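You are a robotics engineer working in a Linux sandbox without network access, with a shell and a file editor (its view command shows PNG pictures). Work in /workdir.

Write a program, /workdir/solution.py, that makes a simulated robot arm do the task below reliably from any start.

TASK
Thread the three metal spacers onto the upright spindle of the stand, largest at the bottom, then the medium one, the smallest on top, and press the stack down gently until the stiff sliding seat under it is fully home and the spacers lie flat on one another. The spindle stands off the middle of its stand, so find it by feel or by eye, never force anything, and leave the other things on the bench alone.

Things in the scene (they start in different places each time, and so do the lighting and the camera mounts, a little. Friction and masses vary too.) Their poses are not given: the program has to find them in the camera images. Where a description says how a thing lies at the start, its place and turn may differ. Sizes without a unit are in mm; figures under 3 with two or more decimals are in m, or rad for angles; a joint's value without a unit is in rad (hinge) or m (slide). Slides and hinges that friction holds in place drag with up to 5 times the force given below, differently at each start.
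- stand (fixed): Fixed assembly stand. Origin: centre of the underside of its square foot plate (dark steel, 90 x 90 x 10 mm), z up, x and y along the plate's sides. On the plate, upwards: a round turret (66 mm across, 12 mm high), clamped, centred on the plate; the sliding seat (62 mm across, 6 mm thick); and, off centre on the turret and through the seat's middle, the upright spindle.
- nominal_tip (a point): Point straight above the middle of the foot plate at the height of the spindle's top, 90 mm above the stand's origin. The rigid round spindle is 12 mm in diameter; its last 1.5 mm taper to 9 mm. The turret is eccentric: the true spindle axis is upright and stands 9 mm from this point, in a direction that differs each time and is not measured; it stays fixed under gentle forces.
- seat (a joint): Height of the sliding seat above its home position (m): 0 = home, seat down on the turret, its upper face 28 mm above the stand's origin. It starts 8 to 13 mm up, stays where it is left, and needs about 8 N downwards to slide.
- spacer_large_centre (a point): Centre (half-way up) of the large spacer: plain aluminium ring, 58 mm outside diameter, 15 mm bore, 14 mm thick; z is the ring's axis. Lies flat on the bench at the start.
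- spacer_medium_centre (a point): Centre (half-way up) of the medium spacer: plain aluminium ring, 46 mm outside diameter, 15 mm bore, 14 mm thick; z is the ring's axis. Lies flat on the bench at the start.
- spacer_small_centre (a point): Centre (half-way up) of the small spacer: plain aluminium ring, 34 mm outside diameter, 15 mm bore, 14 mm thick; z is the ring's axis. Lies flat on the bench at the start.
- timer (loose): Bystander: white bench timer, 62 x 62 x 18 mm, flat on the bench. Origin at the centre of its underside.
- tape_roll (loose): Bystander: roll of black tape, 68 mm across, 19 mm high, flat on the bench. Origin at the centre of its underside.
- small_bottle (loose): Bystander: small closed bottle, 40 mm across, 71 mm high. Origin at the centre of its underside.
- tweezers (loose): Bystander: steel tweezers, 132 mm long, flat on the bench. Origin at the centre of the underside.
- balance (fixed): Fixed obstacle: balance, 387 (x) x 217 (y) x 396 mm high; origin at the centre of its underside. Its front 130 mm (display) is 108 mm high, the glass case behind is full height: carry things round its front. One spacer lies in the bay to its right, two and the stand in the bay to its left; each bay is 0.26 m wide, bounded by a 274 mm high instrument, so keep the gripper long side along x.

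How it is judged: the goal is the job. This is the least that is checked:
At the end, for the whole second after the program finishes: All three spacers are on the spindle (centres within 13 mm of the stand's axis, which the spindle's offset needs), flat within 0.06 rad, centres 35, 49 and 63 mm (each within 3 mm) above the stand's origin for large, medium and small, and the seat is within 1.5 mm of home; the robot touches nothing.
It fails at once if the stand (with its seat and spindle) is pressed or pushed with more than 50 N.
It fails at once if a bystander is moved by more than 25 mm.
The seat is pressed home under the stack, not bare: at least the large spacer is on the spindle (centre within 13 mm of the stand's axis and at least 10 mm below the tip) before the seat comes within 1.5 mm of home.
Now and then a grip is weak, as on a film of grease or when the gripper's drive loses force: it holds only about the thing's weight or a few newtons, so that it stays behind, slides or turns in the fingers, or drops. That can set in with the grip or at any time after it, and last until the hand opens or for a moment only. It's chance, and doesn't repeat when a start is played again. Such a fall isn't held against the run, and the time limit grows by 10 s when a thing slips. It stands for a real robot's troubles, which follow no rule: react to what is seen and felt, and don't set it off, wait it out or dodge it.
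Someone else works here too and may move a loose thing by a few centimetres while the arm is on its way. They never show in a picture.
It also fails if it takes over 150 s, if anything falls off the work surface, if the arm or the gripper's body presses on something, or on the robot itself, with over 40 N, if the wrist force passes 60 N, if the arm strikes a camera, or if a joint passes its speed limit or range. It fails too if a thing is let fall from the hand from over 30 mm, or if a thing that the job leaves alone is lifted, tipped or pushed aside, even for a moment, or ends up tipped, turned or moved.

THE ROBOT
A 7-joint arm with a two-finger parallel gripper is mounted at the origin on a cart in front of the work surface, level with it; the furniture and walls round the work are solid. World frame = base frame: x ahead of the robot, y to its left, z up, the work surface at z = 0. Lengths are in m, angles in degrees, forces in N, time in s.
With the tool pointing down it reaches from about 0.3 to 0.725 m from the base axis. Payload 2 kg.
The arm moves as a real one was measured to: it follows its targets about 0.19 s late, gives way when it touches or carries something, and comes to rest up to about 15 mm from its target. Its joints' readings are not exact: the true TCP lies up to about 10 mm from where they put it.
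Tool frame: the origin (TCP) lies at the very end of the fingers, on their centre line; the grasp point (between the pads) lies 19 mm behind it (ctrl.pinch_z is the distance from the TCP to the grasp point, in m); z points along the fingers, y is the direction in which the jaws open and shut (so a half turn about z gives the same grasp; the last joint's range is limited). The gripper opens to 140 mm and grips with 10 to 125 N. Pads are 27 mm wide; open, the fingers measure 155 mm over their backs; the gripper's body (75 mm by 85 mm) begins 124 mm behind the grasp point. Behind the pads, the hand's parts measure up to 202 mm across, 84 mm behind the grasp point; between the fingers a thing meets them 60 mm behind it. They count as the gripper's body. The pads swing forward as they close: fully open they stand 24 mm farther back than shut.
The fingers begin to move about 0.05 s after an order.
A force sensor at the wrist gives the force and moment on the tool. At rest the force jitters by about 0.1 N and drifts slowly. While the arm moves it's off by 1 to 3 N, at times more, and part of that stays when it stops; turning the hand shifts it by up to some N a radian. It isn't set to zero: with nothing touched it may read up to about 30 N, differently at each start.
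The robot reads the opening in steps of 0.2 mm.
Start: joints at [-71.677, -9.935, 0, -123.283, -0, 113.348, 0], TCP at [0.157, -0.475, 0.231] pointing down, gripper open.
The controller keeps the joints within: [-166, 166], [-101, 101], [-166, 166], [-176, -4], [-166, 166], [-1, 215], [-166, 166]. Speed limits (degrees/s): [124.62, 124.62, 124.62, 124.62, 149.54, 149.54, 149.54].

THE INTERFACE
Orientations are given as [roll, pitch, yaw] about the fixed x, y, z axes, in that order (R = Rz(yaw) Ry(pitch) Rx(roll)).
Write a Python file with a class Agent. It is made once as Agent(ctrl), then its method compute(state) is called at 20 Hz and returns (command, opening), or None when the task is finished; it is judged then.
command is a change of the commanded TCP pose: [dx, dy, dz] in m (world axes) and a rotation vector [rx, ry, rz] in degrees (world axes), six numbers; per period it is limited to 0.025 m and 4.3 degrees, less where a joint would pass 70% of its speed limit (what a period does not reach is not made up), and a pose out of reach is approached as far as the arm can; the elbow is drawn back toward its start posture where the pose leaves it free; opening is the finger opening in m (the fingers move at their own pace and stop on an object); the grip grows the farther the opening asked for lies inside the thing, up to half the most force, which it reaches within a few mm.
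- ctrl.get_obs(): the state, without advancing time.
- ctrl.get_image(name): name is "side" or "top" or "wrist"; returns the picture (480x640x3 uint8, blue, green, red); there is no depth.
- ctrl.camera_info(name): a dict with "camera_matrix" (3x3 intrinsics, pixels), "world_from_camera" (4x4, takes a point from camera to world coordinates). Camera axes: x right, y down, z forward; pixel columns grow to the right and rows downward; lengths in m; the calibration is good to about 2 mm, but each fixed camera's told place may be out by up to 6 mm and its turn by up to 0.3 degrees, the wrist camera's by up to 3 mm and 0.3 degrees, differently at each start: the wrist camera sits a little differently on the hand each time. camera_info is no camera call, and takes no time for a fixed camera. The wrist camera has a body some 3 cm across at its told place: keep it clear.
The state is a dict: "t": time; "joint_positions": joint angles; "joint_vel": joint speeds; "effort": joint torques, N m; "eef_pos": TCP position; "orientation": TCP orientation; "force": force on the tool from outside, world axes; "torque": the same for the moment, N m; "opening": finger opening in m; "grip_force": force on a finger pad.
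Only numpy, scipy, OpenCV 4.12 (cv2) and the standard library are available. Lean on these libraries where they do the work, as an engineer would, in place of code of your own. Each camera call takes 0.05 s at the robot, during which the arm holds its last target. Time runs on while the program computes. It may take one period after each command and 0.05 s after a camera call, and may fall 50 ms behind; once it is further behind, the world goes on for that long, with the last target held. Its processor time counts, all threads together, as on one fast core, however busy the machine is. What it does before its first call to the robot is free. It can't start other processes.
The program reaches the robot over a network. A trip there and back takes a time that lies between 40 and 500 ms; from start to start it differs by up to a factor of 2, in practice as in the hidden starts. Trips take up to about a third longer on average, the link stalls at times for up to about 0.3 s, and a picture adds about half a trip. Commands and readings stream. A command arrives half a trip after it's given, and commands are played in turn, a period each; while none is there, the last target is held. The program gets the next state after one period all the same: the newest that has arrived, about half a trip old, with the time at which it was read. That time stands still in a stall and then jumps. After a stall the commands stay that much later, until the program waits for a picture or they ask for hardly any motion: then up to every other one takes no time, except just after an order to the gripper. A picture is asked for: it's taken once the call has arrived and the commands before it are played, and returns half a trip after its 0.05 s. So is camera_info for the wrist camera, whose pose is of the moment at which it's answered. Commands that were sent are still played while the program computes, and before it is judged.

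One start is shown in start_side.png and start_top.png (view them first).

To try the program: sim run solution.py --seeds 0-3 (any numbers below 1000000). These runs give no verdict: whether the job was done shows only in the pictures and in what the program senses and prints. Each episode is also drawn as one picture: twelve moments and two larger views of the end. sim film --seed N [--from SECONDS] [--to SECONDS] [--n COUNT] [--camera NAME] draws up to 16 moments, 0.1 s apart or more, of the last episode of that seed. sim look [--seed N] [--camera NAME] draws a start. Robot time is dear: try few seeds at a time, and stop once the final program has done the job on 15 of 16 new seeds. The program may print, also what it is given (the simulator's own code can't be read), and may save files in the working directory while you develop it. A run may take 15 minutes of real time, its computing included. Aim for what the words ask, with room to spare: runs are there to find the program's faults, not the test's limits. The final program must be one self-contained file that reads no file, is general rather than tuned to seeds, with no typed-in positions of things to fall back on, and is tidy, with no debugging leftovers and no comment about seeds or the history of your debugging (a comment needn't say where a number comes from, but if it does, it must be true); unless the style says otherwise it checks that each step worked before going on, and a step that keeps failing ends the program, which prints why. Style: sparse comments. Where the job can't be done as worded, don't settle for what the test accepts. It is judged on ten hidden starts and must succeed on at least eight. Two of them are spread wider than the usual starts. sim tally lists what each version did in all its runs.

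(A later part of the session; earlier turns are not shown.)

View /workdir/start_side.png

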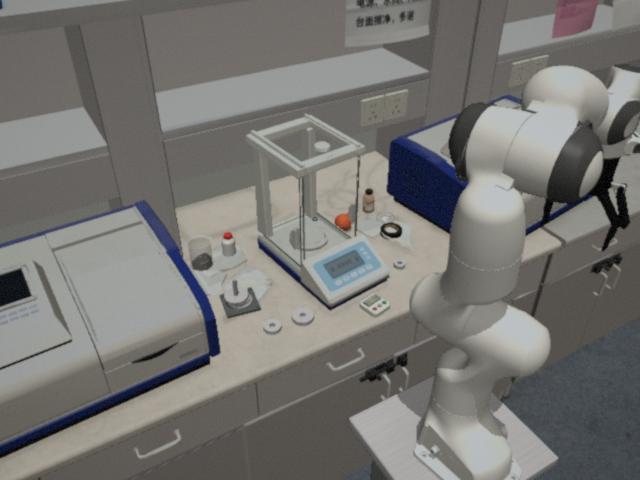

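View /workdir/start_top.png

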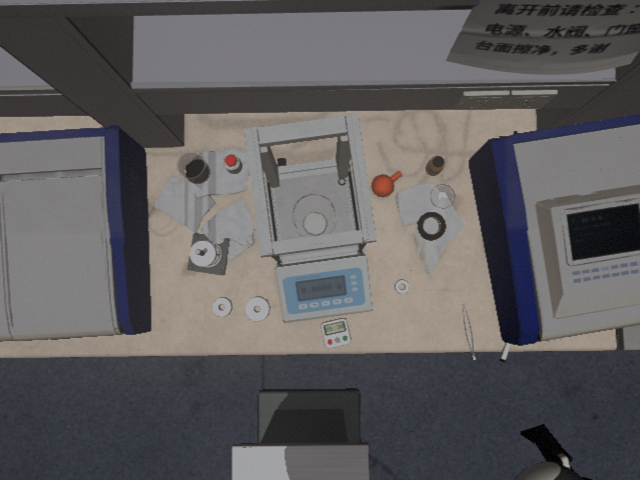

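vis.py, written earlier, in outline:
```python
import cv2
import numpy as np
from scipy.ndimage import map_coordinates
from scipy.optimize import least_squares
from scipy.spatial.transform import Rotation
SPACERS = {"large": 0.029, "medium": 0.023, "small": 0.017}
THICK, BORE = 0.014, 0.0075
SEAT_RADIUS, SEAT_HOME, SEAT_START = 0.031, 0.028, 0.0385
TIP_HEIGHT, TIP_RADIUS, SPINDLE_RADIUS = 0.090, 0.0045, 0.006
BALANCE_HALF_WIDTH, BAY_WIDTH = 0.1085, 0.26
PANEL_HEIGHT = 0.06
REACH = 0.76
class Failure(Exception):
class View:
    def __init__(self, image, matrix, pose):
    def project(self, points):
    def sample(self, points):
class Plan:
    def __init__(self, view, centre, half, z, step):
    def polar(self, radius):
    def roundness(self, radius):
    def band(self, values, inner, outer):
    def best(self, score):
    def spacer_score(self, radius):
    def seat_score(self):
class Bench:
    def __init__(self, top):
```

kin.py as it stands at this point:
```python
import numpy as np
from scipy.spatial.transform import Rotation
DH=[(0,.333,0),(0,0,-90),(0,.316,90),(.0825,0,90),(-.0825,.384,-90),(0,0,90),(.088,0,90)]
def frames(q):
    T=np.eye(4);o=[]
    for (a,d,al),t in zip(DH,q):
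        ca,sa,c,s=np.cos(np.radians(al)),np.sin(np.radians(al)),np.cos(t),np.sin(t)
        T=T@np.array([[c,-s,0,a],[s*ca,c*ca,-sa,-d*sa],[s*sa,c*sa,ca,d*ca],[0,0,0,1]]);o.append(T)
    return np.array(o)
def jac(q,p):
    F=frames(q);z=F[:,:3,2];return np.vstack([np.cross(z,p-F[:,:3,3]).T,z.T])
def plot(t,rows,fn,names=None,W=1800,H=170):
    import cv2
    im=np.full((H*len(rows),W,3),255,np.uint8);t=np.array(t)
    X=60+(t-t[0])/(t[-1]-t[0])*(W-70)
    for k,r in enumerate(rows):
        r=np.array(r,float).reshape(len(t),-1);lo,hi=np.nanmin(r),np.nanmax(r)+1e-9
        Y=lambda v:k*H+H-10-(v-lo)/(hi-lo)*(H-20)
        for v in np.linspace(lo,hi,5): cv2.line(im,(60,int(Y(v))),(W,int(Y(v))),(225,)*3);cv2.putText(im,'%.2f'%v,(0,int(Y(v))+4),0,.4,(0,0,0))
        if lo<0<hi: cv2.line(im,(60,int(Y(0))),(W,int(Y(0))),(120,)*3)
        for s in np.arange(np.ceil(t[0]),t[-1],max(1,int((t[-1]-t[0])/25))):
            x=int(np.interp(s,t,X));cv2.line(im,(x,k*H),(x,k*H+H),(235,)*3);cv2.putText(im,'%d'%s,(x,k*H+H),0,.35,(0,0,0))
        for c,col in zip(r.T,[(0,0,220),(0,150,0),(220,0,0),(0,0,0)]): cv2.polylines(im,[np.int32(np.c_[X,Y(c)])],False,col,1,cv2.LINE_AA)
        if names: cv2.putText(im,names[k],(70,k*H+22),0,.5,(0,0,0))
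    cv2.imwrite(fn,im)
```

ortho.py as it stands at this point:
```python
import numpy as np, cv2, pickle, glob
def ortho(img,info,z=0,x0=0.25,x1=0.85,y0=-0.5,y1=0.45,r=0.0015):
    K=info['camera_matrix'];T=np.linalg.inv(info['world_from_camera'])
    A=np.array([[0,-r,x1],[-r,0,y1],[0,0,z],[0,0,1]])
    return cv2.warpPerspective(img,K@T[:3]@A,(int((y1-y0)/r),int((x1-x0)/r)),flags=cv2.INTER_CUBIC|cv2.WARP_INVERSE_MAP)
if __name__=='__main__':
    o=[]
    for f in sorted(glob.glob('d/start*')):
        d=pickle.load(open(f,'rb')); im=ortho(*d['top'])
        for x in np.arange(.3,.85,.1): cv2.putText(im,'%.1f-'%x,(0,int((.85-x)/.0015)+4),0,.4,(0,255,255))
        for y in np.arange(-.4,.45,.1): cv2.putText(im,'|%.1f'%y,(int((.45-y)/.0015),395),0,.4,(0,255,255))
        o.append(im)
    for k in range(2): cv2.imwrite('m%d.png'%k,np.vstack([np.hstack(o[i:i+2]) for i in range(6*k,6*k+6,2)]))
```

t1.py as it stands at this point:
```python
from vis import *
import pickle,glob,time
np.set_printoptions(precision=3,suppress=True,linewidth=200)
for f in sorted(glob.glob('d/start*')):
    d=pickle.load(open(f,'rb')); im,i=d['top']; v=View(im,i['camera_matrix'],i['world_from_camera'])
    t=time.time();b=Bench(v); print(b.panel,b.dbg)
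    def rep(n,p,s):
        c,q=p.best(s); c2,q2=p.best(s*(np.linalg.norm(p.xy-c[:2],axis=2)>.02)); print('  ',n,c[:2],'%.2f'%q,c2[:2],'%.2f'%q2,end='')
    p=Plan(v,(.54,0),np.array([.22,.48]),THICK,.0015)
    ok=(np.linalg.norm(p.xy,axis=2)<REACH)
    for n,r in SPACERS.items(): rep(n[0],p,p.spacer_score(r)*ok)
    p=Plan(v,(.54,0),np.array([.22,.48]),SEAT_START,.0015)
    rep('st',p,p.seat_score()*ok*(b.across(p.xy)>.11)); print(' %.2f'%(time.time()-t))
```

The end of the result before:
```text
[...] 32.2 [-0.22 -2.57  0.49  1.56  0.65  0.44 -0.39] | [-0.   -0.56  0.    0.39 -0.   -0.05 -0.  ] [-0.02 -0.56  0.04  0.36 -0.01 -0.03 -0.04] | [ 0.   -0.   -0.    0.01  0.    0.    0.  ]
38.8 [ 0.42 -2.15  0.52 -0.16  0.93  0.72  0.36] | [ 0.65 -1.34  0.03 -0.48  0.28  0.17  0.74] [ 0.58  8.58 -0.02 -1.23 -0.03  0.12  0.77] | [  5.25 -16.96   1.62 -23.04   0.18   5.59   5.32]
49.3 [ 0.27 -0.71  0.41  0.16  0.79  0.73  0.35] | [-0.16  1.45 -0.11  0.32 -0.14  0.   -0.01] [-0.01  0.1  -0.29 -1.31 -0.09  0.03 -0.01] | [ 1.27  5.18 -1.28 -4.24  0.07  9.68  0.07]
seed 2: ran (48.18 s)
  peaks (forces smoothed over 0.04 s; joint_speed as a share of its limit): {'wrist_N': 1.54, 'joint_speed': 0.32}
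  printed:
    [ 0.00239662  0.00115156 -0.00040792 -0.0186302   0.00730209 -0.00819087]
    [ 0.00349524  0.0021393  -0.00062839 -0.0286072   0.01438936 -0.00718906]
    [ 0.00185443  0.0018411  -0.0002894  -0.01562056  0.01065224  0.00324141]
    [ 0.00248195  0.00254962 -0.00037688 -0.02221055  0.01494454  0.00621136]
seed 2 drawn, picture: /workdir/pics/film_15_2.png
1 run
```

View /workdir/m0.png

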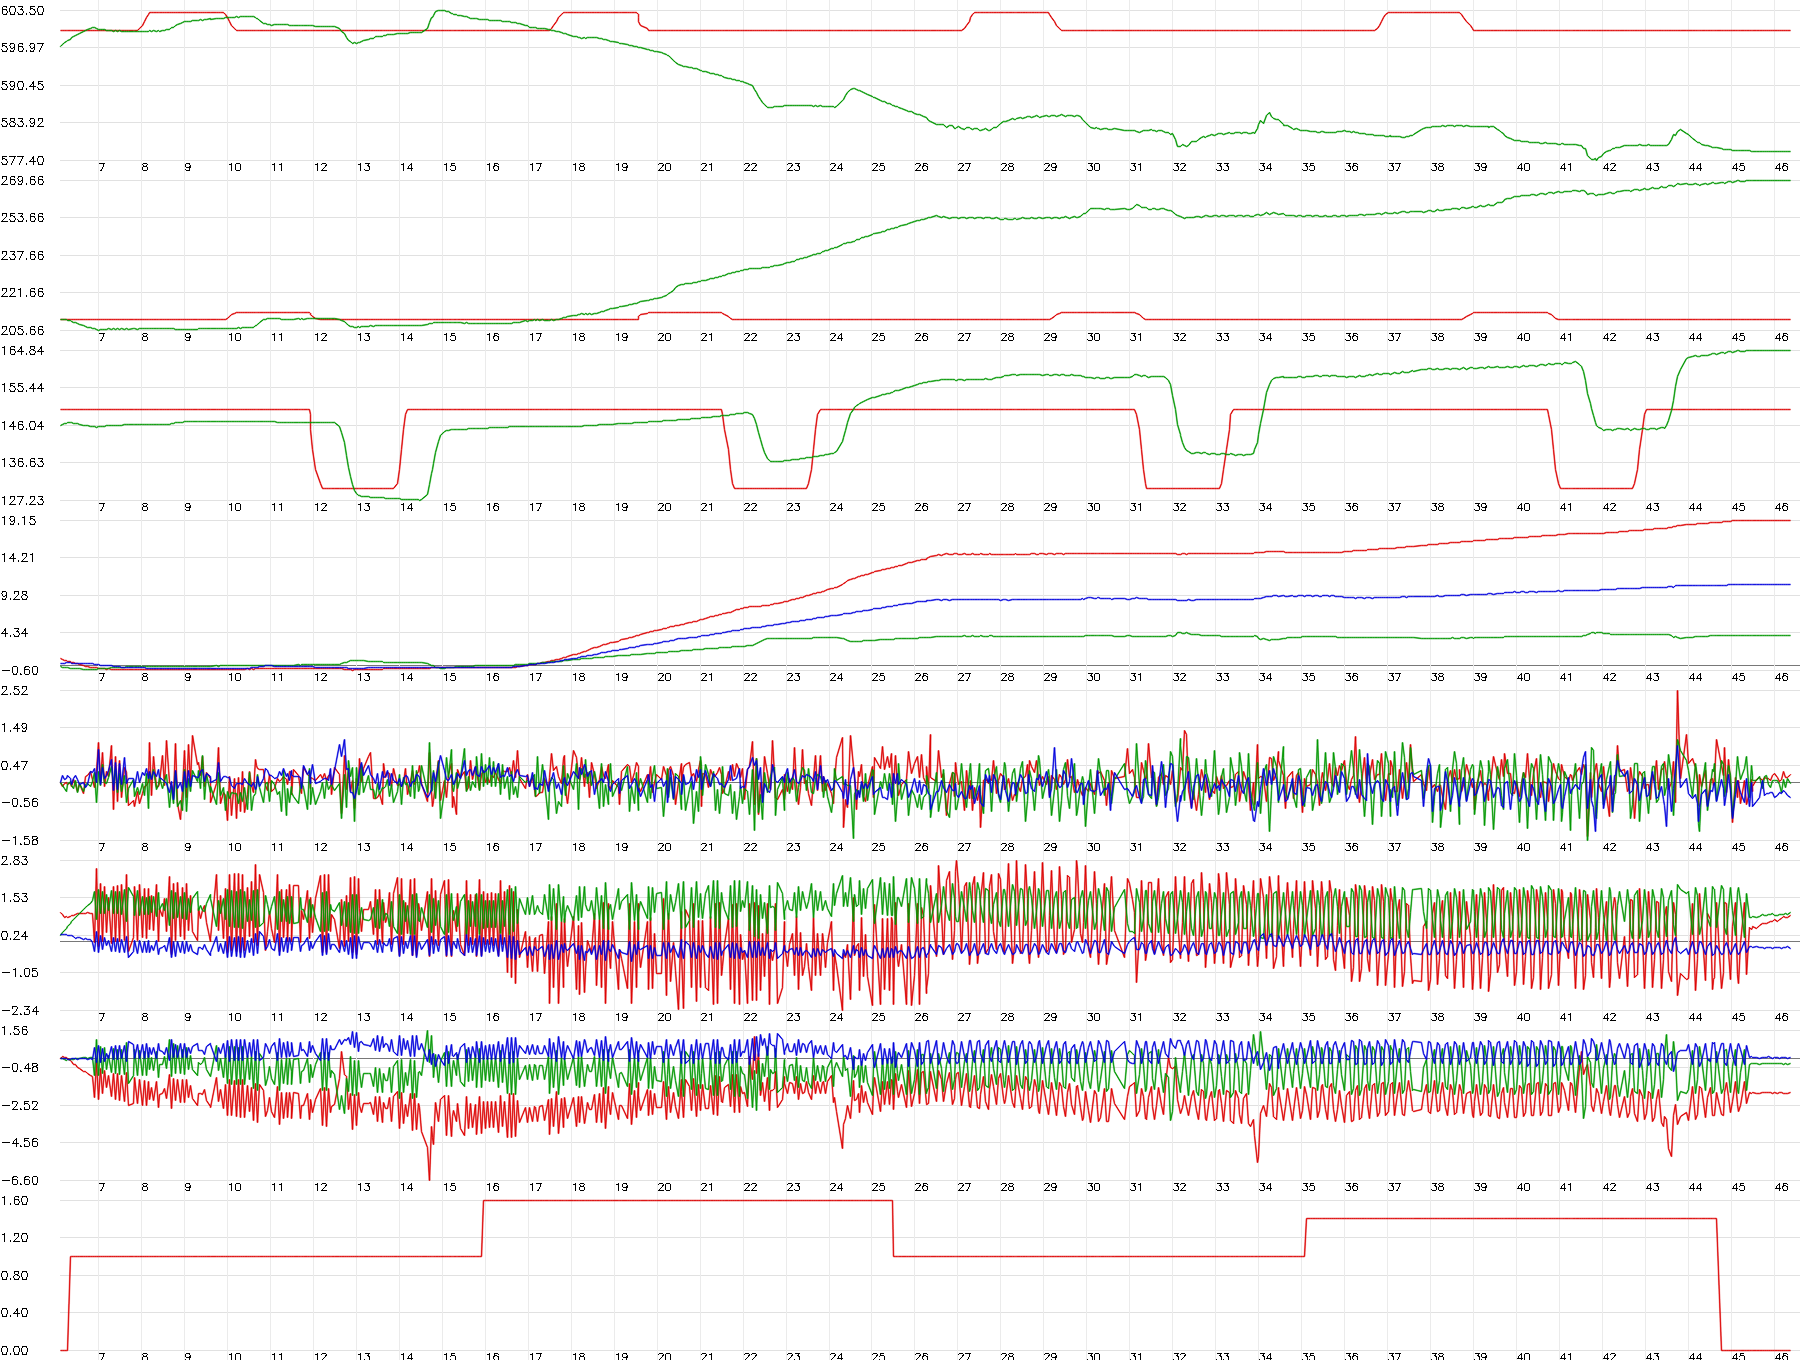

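```bash
cd /workdir; cat > t5.py <<'E'
from vis import *
from kin import *
import pickle
S=[(6,(0,0,.07),.048),(6,(.04,.06,.085),.02),(6,(.06,.04,.085),.02),(5,(0,0,0),.055),(5,(.088,0,0),.055),(5,(.04,0,0.01),.05),(4,(0,.06,0),.055),(4,(0,.08,-.01),.05),(4,(0,.09,-.09),.03)]
o=[]
for tag in(692,635):
  log,pics=pickle.load(open('d/p2_%d.pkl'%tag,'rb'))
  for k in (3,2,12):
    n,im,i,st,_=pics[k];v=View(im,i['camera_matrix'],i['world_from_camera']);F=frames(np.radians(st['joint_positions']))
    big=cv2.resize(im,None,fx=3,fy=3,interpolation=cv2.INTER_CUBIC)
    for l,c,r in S:
        p=(F[l]@np.r_[c,1])[:3];u=v.project(p)*3+1;cv2.circle(big,tuple(u.astype(int)),int(3*r*v.matrix[0,0]/((p-v.origin)@v.rot[:,2])),(0,0,255),1)
    u=(v.project(F[5][:3,3])*3).astype(int);o.append(big[u[1]-300:u[1]+300,u[0]-300:u[0]+300])
cv2.imwrite('m0.png',np.vstack([np.hstack(o[:3]),np.hstack(o[3:])]))
E
python3 t5.py; time (seq 100 159 | xargs -P4 -I{} sim look --seed {} --camera top >/dev/null); ls pics | wc -l
```

View /workdir/m0.png

```text
64

real	0m41.916s
user	0m1.329s
sys	0m0.354s
```

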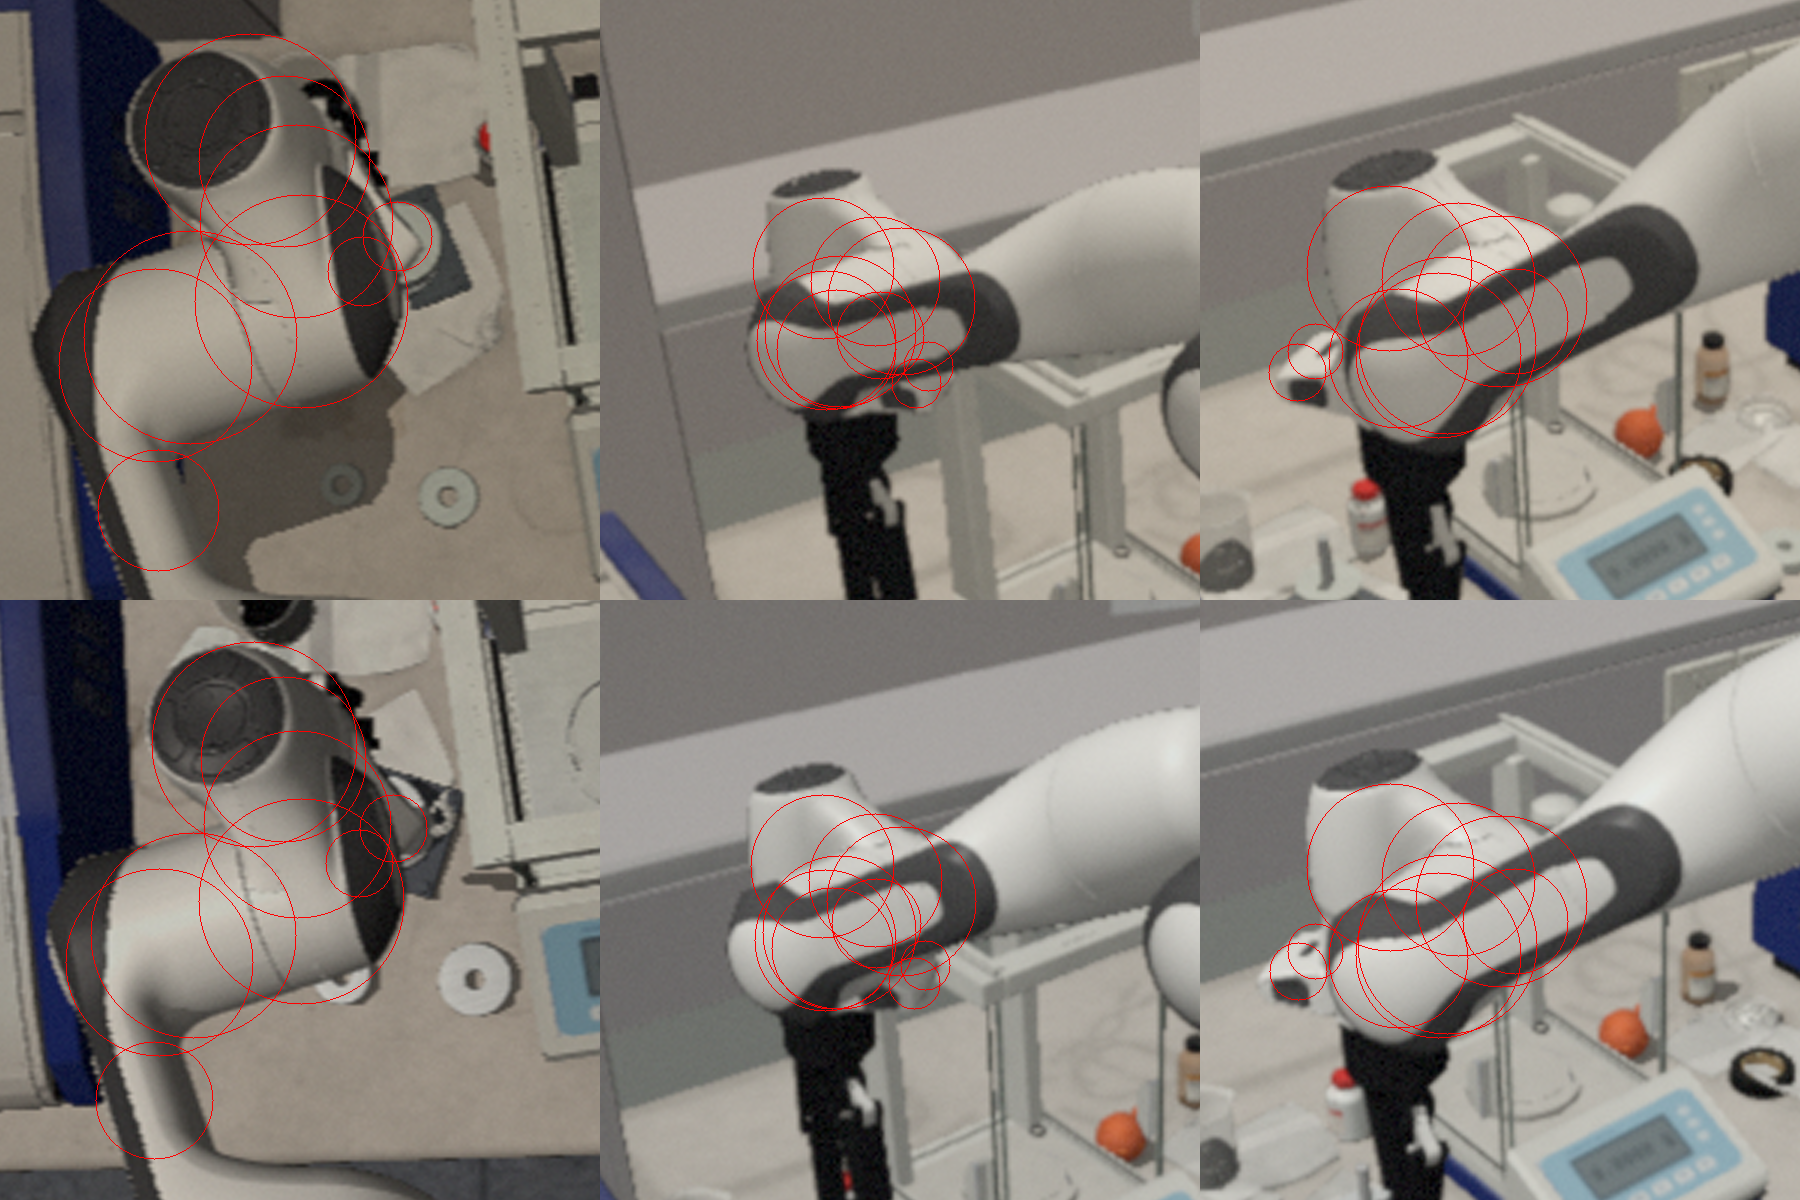

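```bash
cd /workdir; cat > reg.py <<'E'
from vis import *
import pickle,glob
d=pickle.load(open(sorted(glob.glob('d/start*'))[5],'rb')); im,i=d['top'];K=i['camera_matrix'];T=i['world_from_camera']
sift=cv2.SIFT_create(contrastThreshold=.01);m=np.zeros((480,640),np.uint8);m[115:360,150:245]=255;m[115:360,378:500]=255;m[300:360,245:378]=255
g=lambda a:cv2.createCLAHE(3).apply(cv2.cvtColor(a,6))
k0,d0=sift.detectAndCompute(g(im),m);out={}
for s in range(100,160):
    a=cv2.imread('pics/look_%d.png'%s);k1,d1=sift.detectAndCompute(g(a),None)
    mm=[x for x,y in cv2.BFMatcher().knnMatch(d0,d1,2) if x.distance<.8*y.distance]
    u0=np.array([k0[x.queryIdx].pt for x in mm]);u1=np.array([k1[x.trainIdx].pt for x in mm])
    _,inl=cv2.estimateAffinePartial2D(u0,u1);inl=inl.ravel()>0;u0,u1=u0[inl],u1[inl]
    r=np.c_[u0,np.ones(len(u0))]@np.linalg.inv(K).T@T[:3,:3].T;P=T[:3,3]-r*T[2,3]/r[:,2:]
    def pose(x):
        X=T.copy();X[:3,:3]=Rotation.from_rotvec(x[:3]).as_matrix()@T[:3,:3];X[2,3]+=x[3];return X
    x=least_squares(lambda x:(View(a,K,pose(x)).project(P)-u1).ravel(),np.zeros(4),loss='soft_l1').x
    out[s]=(a,K,pose(x))
for n,f in enumerate(sorted(glob.glob('d/start*'))):
    im,i=pickle.load(open(f,'rb'))['top'];out[n]=(im,K,i['world_from_camera'])
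pickle.dump(out,open('d/tops.pkl','wb'))
E
python3 reg.py; cat > t1.py <<'E'
from vis import *
from ortho import ortho
import pickle
np.set_printoptions(precision=3,suppress=True,linewidth=200,floatmode='fixed')
o=[]
for seed,a in pickle.load(open('d/tops.pkl','rb')).items():
    v=View(*a);b=Bench(v);print(seed,end='');im=ortho(a[0],dict(camera_matrix=a[1],world_from_camera=a[2]),x0=.34,x1=.8,y0=-.46,y1=.38,r=.003)
    def rep(n,p,s):
        c,q=p.best(s); c2,q2=p.best(s*(np.linalg.norm(p.xy-c[:2],axis=2)>.02)); print(' ',n,c[:2],'%.2f/%.2f'%(q,q2),end='')
        cv2.putText(im,n,(int((.38-c[1])/.003)+6,int((.8-c[0])/.003)),0,.45,(0,0,255));return c
    p=Plan(v,(.54,0),np.array([.22,.48]),SEAT_START,.0015)
    ok=(np.linalg.norm(p.xy,axis=2)<REACH)&(abs(b.across(p.xy))>.11)&(abs(b.across(p.xy))<.39)
    c=rep('X',p,p.seat_score()*ok*(b.across(p.xy)>.11));ok&=np.linalg.norm(p.xy-c[:2],axis=2)>.04
    p=Plan(v,(.54,0),np.array([.22,.48]),THICK,.0015);bl=p.image[...,0]
    for n,r in SPACERS.items():
        c=rep(n[0],p,p.spacer_score(r)*ok*np.minimum(1,2*p.band(bl>.5*np.median(bl),r+.004,r+.012)));ok&=np.linalg.norm(p.xy-c[:2],axis=2)>r
    print();o.append(im)
cv2.imwrite('m0.png',np.vstack([np.hstack(o[i:i+6]) for i in range(0,60,6)]))
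E
python3 t1.py
```

View /workdir/m0.png

```text
[ WARN:0@0.417] global loadsave.cpp:275 findDecoder imread_('pics/look_100.png'): can't open/read file: check file path/integrity
Traceback (most recent call last):
  File "/workdir/reg.py", line 8, in <module>
    a=cv2.imread('pics/look_%d.png'%s);k1,d1=sift.detectAndCompute(g(a),None)
                                                                   ~^^^
  File "/workdir/reg.py", line 5, in <lambda>
    g=lambda a:cv2.createCLAHE(3).apply(cv2.cvtColor(a,6))
                                        ~~~~~~~~~~~~^^^^^
cv2.error: OpenCV(4.12.0) /io/opencv/modules/imgproc/src/color.cpp:199: error: (-215:Assertion failed) !_src.empty() in function 'cvtColor'

Traceback (most recent call last):
  File "/workdir/t1.py", line 6, in <module>
    for seed,a in pickle.load(open('d/tops.pkl','rb')).items():
                              ~~~~^^^^^^^^^^^^^^^^^^^
FileNotFoundError: [Errno 2] No such file or directory: 'd/tops.pkl'
```

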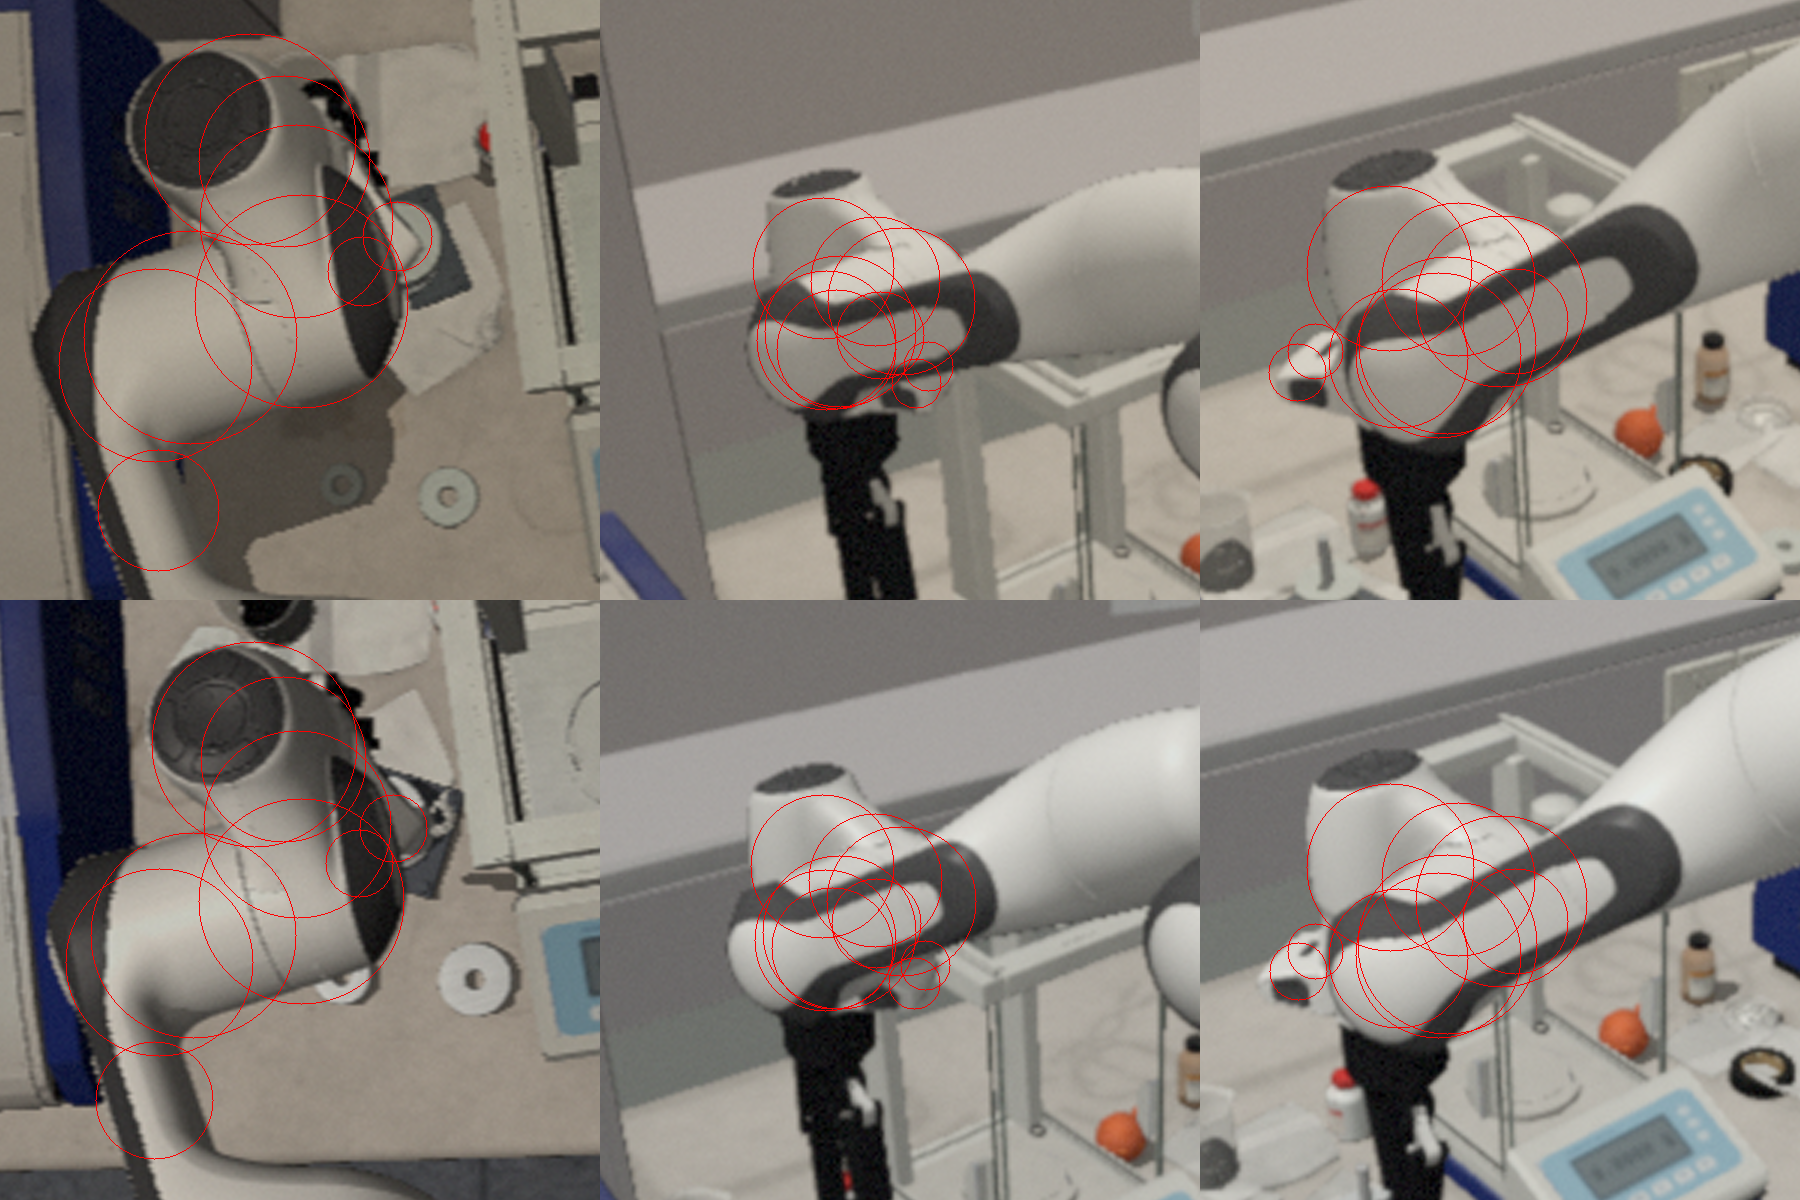

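```bash
cd /workdir; ls pics | tr '\n' ' '; mkdir -p looks; seq 100 159 | xargs -P4 -I{} sh -c 'f=$(sim look --seed {} --camera top | sed -n "s/^picture: //p"); cp $f looks/{}.png'; sed -i "s#pics/look_%d.png#looks/%d.png#" reg.py; python3 -c "import cv2;print(cv2.imread('looks/100.png').shape)"; python3 reg.py && python3 t1.py
```

```text
film_14_1.png film_14_2.png film_15_2.png look_1.png look_10.png look_11.png look_12.png look_13.png look_14.png look_15.png look_16.png look_17.png look_18.png look_19.png look_2.png look_20.png look_21.png look_22.png look_23.png look_24.png look_25.png look_26.png look_27.png look_28.png look_29.png look_3.png look_30.png look_31.png look_32.png look_33.png look_34.png look_35.png look_36.png look_37.png look_38.png look_39.png look_4.png look_40.png look_41.png look_42.png look_43.png look_44.png look_45.png look_46.png look_47.png look_48.png look_49.png look_5.png look_50.png look_51.png look_52.png look_53.png look_54.png look_55.png look_56.png look_57.png look_58.png look_59.png look_6.png look_60.png look_61.png look_7.png look_8.png look_9.png (480, 640, 3)
100  X [0.640 0.228] 1.23/0.74  l [0.446 0.200] 0.82/0.33  m [ 0.445 -0.295] 0.73/0.38  s [0.443 0.288] 0.71/0.27
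101  X [0.553 0.240] 1.23/0.81  l [0.551 0.111] 0.72/0.28  m [0.448 0.225] 0.67/0.28  s [ 0.515 -0.355] 0.65/0.24
102  X [0.668 0.240] 1.19/0.75  l [0.502 0.210] 0.80/0.29  m [0.542 0.132] 0.80/0.26  s [ 0.437 -0.231] 0.67/0.24
103  X [0.508 0.267] 1.14/0.75  l [0.544 0.165] 0.71/0.31  m [ 0.539 -0.252] 0.64/0.29  s [0.409 0.216] 0.63/0.21
104  X [0.611 0.245] 1.26/0.77  l [ 0.403 -0.273] 0.80/0.30  m [0.478 0.218] 0.71/0.26  s [0.433 0.144] 0.67/0.21
105  X [0.565 0.278] 1.22/0.77  l [ 0.403 -0.326] 0.71/0.30  m [0.478 0.138] 0.69/0.28  s [0.439 0.218] 0.65/0.21
106  X [0.607 0.180] 1.18/0.73  l [0.431 0.147] 0.80/0.27  m [ 0.509 -0.294] 0.48/0.27  s [0.533 0.297] 0.69/0.24
107  X [0.628 0.239] 1.12/0.74  l [0.424 0.239] 0.69/0.33  m [0.514 0.110] 0.64/0.26  s [ 0.392 -0.240] 0.57/0.24
108  X [0.674 0.192] 1.18/0.76  l [ 0.464 -0.235] 0.79/0.34  m [0.511 0.162] 0.83/0.26  s [0.535 0.231] 0.78/0.24
109  X [0.604 0.267] 1.20/0.78  l [ 0.395 -0.205] 0.83/0.28  m [0.539 0.129] 0.79/0.27  s [0.437 0.141] 0.77/0.22
110  X [0.650 0.128] 1.00/0.73  l [0.541 0.213] 0.81/0.29  m [ 0.421 -0.330] 0.75/0.25  s [0.469 0.320] 0.71/0.23
111  X [0.646 0.231] 1.10/0.72  l [0.521 0.152] 0.80/0.27  m [0.395 0.174] 0.78/0.26  s [ 0.526 -0.235] 0.68/0.24
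112  X [0.550 0.153] 1.24/0.73  l [0.556 0.298] 0.80/0.30  m [0.436 0.135] 0.76/0.25  s [ 0.529 -0.234] 0.64/0.20
113  X [0.560 0.215] 1.17/0.75  l [0.446 0.141] 0.70/0.26  m [ 0.466 -0.216] 0.66/0.30  s [0.386 0.219] 0.67/0.20
114  X [0.668 0.184] 1.12/0.72  l [0.506 0.125] 0.58/0.34  m [0.421 0.186] 0.63/0.30  s [ 0.421 -0.312] 0.61/0.23
115  X [0.623 0.279] 1.25/0.74  l [0.404 0.272] 0.67/0.28  m [0.494 0.110] 0.57/0.23  s [ 0.463 -0.277] 0.55/0.21
116  X [0.652 0.203] 1.06/0.73  l [0.529 0.218] 0.69/0.27  m [0.475 0.090] 0.62/0.36  s [ 0.644 -0.330] 0.59/0.56
117  X [0.541 0.257] 1.15/0.75  l [ 0.553 -0.297] 0.46/0.28  m [0.401 0.222] 0.48/0.26  s [0.506 0.158] 0.40/0.23
118  X [0.652 0.147] 1.02/0.73  l [0.515 0.141] 0.68/0.26  m [0.532 0.287] 0.60/0.24  s [0.602 0.078] 0.23/0.22
119  X [0.644 0.178] 1.13/0.76  l [0.433 0.174] 0.83/0.28  m [0.539 0.174] 0.81/0.25  s [ 0.494 -0.267] 0.71/0.23
120  X [0.667 0.216] 1.08/0.77  l [0.460 0.134] 0.64/0.28  m [ 0.569 -0.340] 0.59/0.28  s [0.397 0.200] 0.63/0.23
121  X [0.680 0.131] 1.13/0.74  l [0.557 0.180] 0.77/0.33  m [0.493 0.128] 0.81/0.27  s [ 0.478 -0.286] 0.68/0.24
122  X [0.590 0.243] 1.21/0.73  l [ 0.404 -0.262] 0.80/0.31  m [0.514 0.152] 0.81/0.25  s [0.421 0.114] 0.74/0.29
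123  X [0.674 0.227] 1.03/0.77  l [ 0.448 -0.340] 0.83/0.32  m [0.409 0.301] 0.78/0.27  s [0.430 0.191] 0.72/0.21
124  X [0.691 0.174] 1.22/0.93  l [0.400 0.215] 0.86/0.31  m [0.520 0.218] 0.76/0.27  s [ 0.562 -0.297] 0.38/0.24
125  X [0.647 0.195] 1.19/0.72  l [0.419 0.081] 0.66/0.30  m [0.533 0.310] 0.66/0.27  s [ 0.484 -0.367] 0.59/0.24
126  X [0.655 0.219] 1.10/0.76  l [0.503 0.137] 0.65/0.29  m [0.418 0.171] 0.65/0.26  s [ 0.409 -0.223] 0.49/0.24
127  X [0.641 0.240] 1.02/0.71  l [0.452 0.129] 0.62/0.28  m [0.478 0.257] 0.58/0.26  s [ 0.551 -0.280] 0.57/0.25
128  X [0.661 0.186] 1.17/0.78  l [0.484 0.172] 0.81/0.32  m [0.509 0.285] 0.79/0.29  s [ 0.481 -0.220] 0.72/0.23
129  X [0.637 0.224] 1.05/0.76  l [0.491 0.147] 0.63/0.30  m [ 0.464 -0.225] 0.68/0.25  s [0.398 0.260] 0.51/0.23
130  X [0.494 0.207] 1.21/0.73  l [ 0.406 -0.292] 0.57/0.42  m [0.400 0.275] 0.58/0.28  s [0.518 0.098] 0.55/0.21
131  X [0.569 0.134] 1.18/0.76  l [0.427 0.144] 0.72/0.28  m [ 0.424 -0.204] 0.55/0.28  s [0.482 0.273] 0.59/0.33
132  X [0.619 0.138] 1.14/0.84  l [0.479 0.204] 0.84/0.29  m [0.469 0.111] 0.76/0.28  s [ 0.466 -0.340] 0.57/0.26
133  X [0.580 0.267] 1.01/0.73  l [ 0.557 -0.330] 0.60/0.45  m [0.400 0.260] 0.74/0.38  s [0.476 0.200] 0.58/0.24
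134  X [0.635 0.269] 1.25/0.69  l [0.427 0.149] 0.79/0.35  m [ 0.464 -0.297] 0.77/0.32  s [0.514 0.215] 0.67/0.21
Traceback (most recent call last):
  File "/workdir/t1.py", line 7, in <module>
    v=View(*a);b=Bench(v);print(seed,end='');im=ortho(a[0],dict(camera_matrix=a[1],world_from_camera=a[2]),x0=.34,x1=.8,y0=-.46,y1=.38,r=.003)
                 ~~~~~^^^
  File "/workdir/vis.py", line 100, in __init__
    raise Failure("the balance is not in the overhead picture")
vis.Failure: the balance is not in the overhead picture
```

```bash
cd /workdir; python3 - <<'E'
import cv2,numpy as np
o=[cv2.resize(cv2.imread('looks/%d.png'%s)[150:370,130:520],None,fx=2.4,fy=2.4,interpolation=cv2.INTER_CUBIC) for s in(116,118,135,124,117,121,130,133)]
cv2.imwrite('m0.png',np.vstack([np.hstack(o[i:i+2]) for i in range(0,8,2)]))
E
```

View /workdir/m0.png

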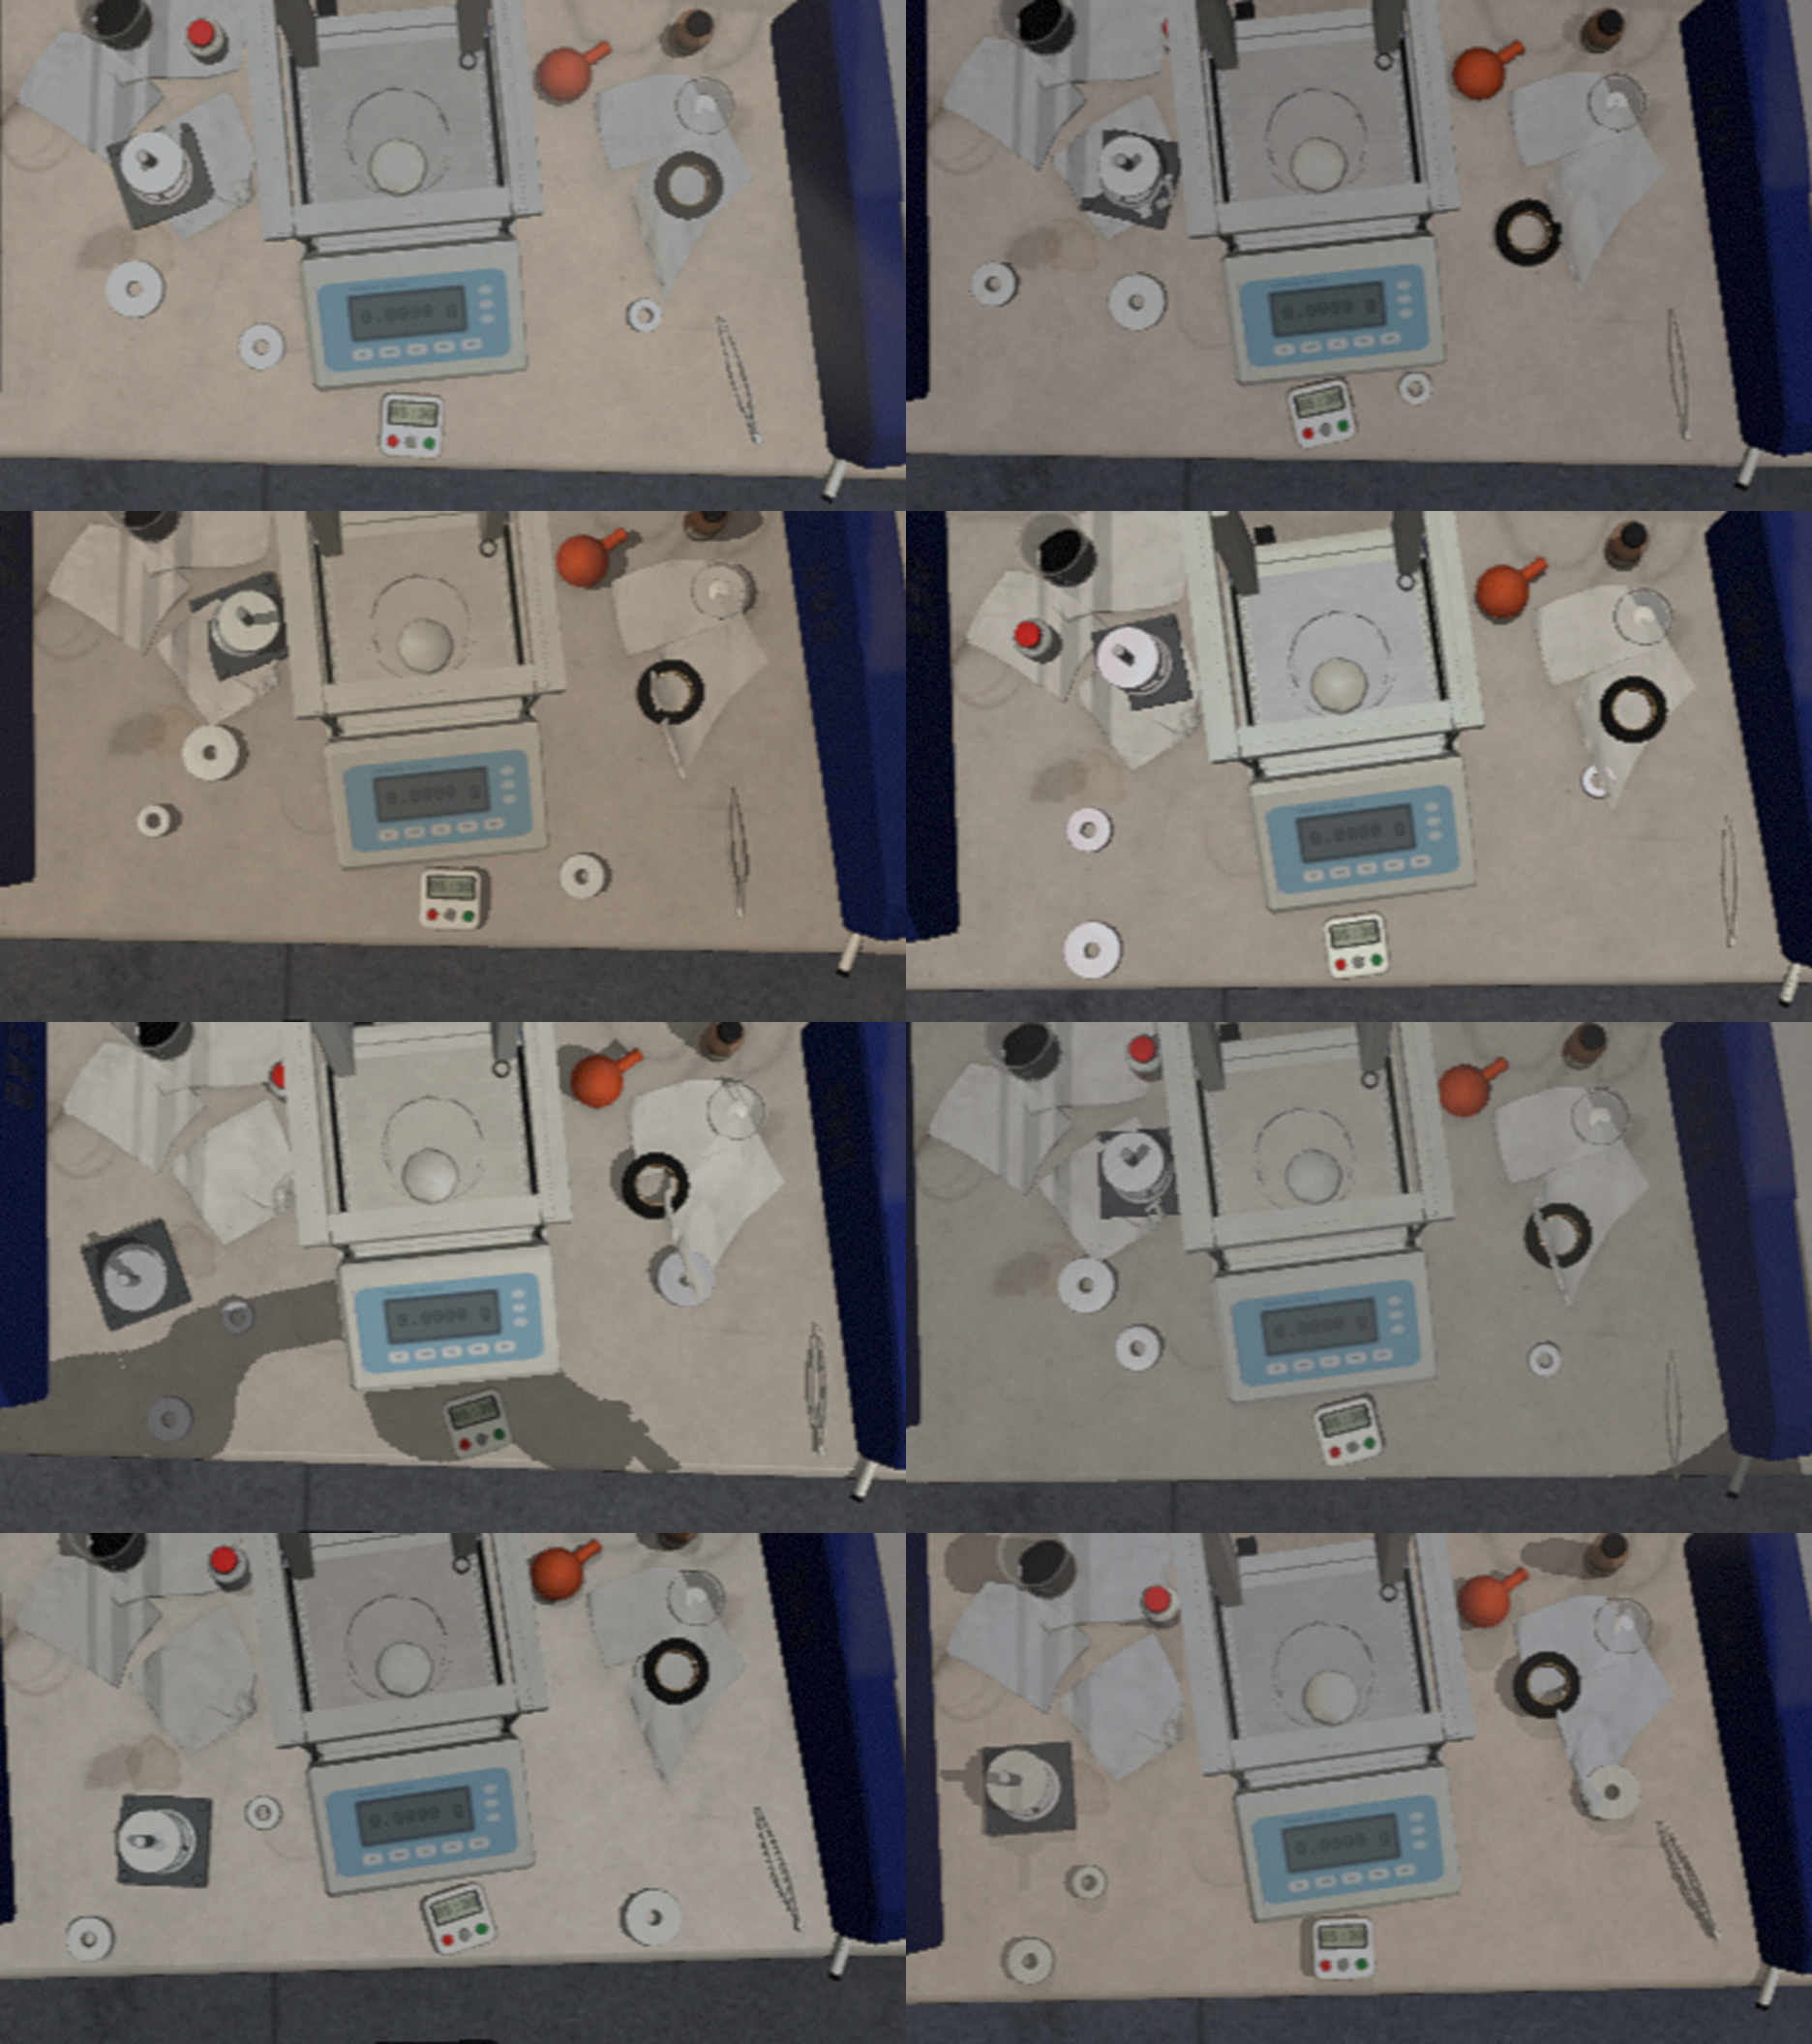

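```bash
cd /workdir; python3 - <<'E'
import cv2,numpy as np,pickle
o=[]
for tag in(692,635):
  log,pics=pickle.load(open('d/p2_%d.pkl'%tag,'rb'))
  o.append(np.hstack([cv2.resize(pics[k][1][y:y+150,245:395],None,fx=4,fy=4,interpolation=cv2.INTER_CUBIC) for k,y in((4,190),(6,200),(6,50) if tag==692 else (5,320))]))
cv2.imwrite('m0.png',np.vstack(o))
E
```

View /workdir/m0.png

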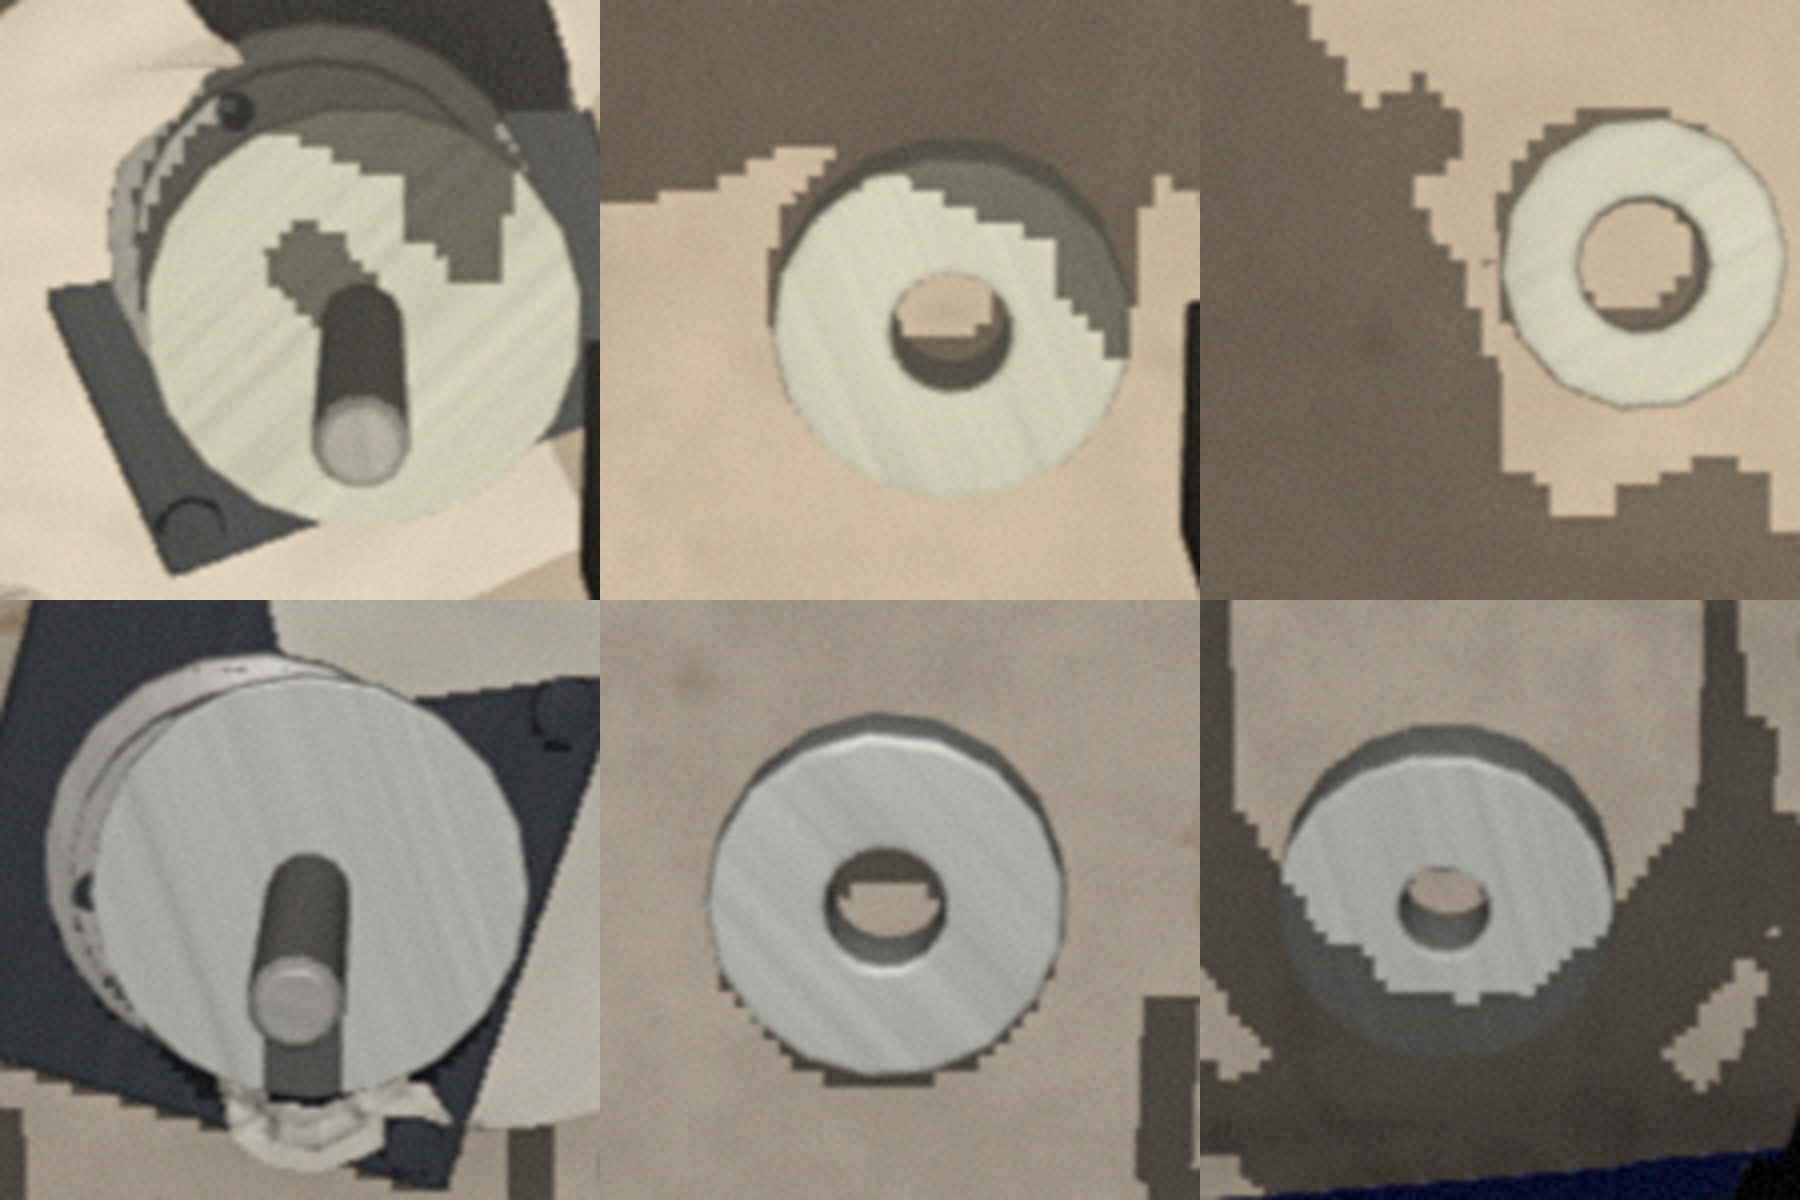

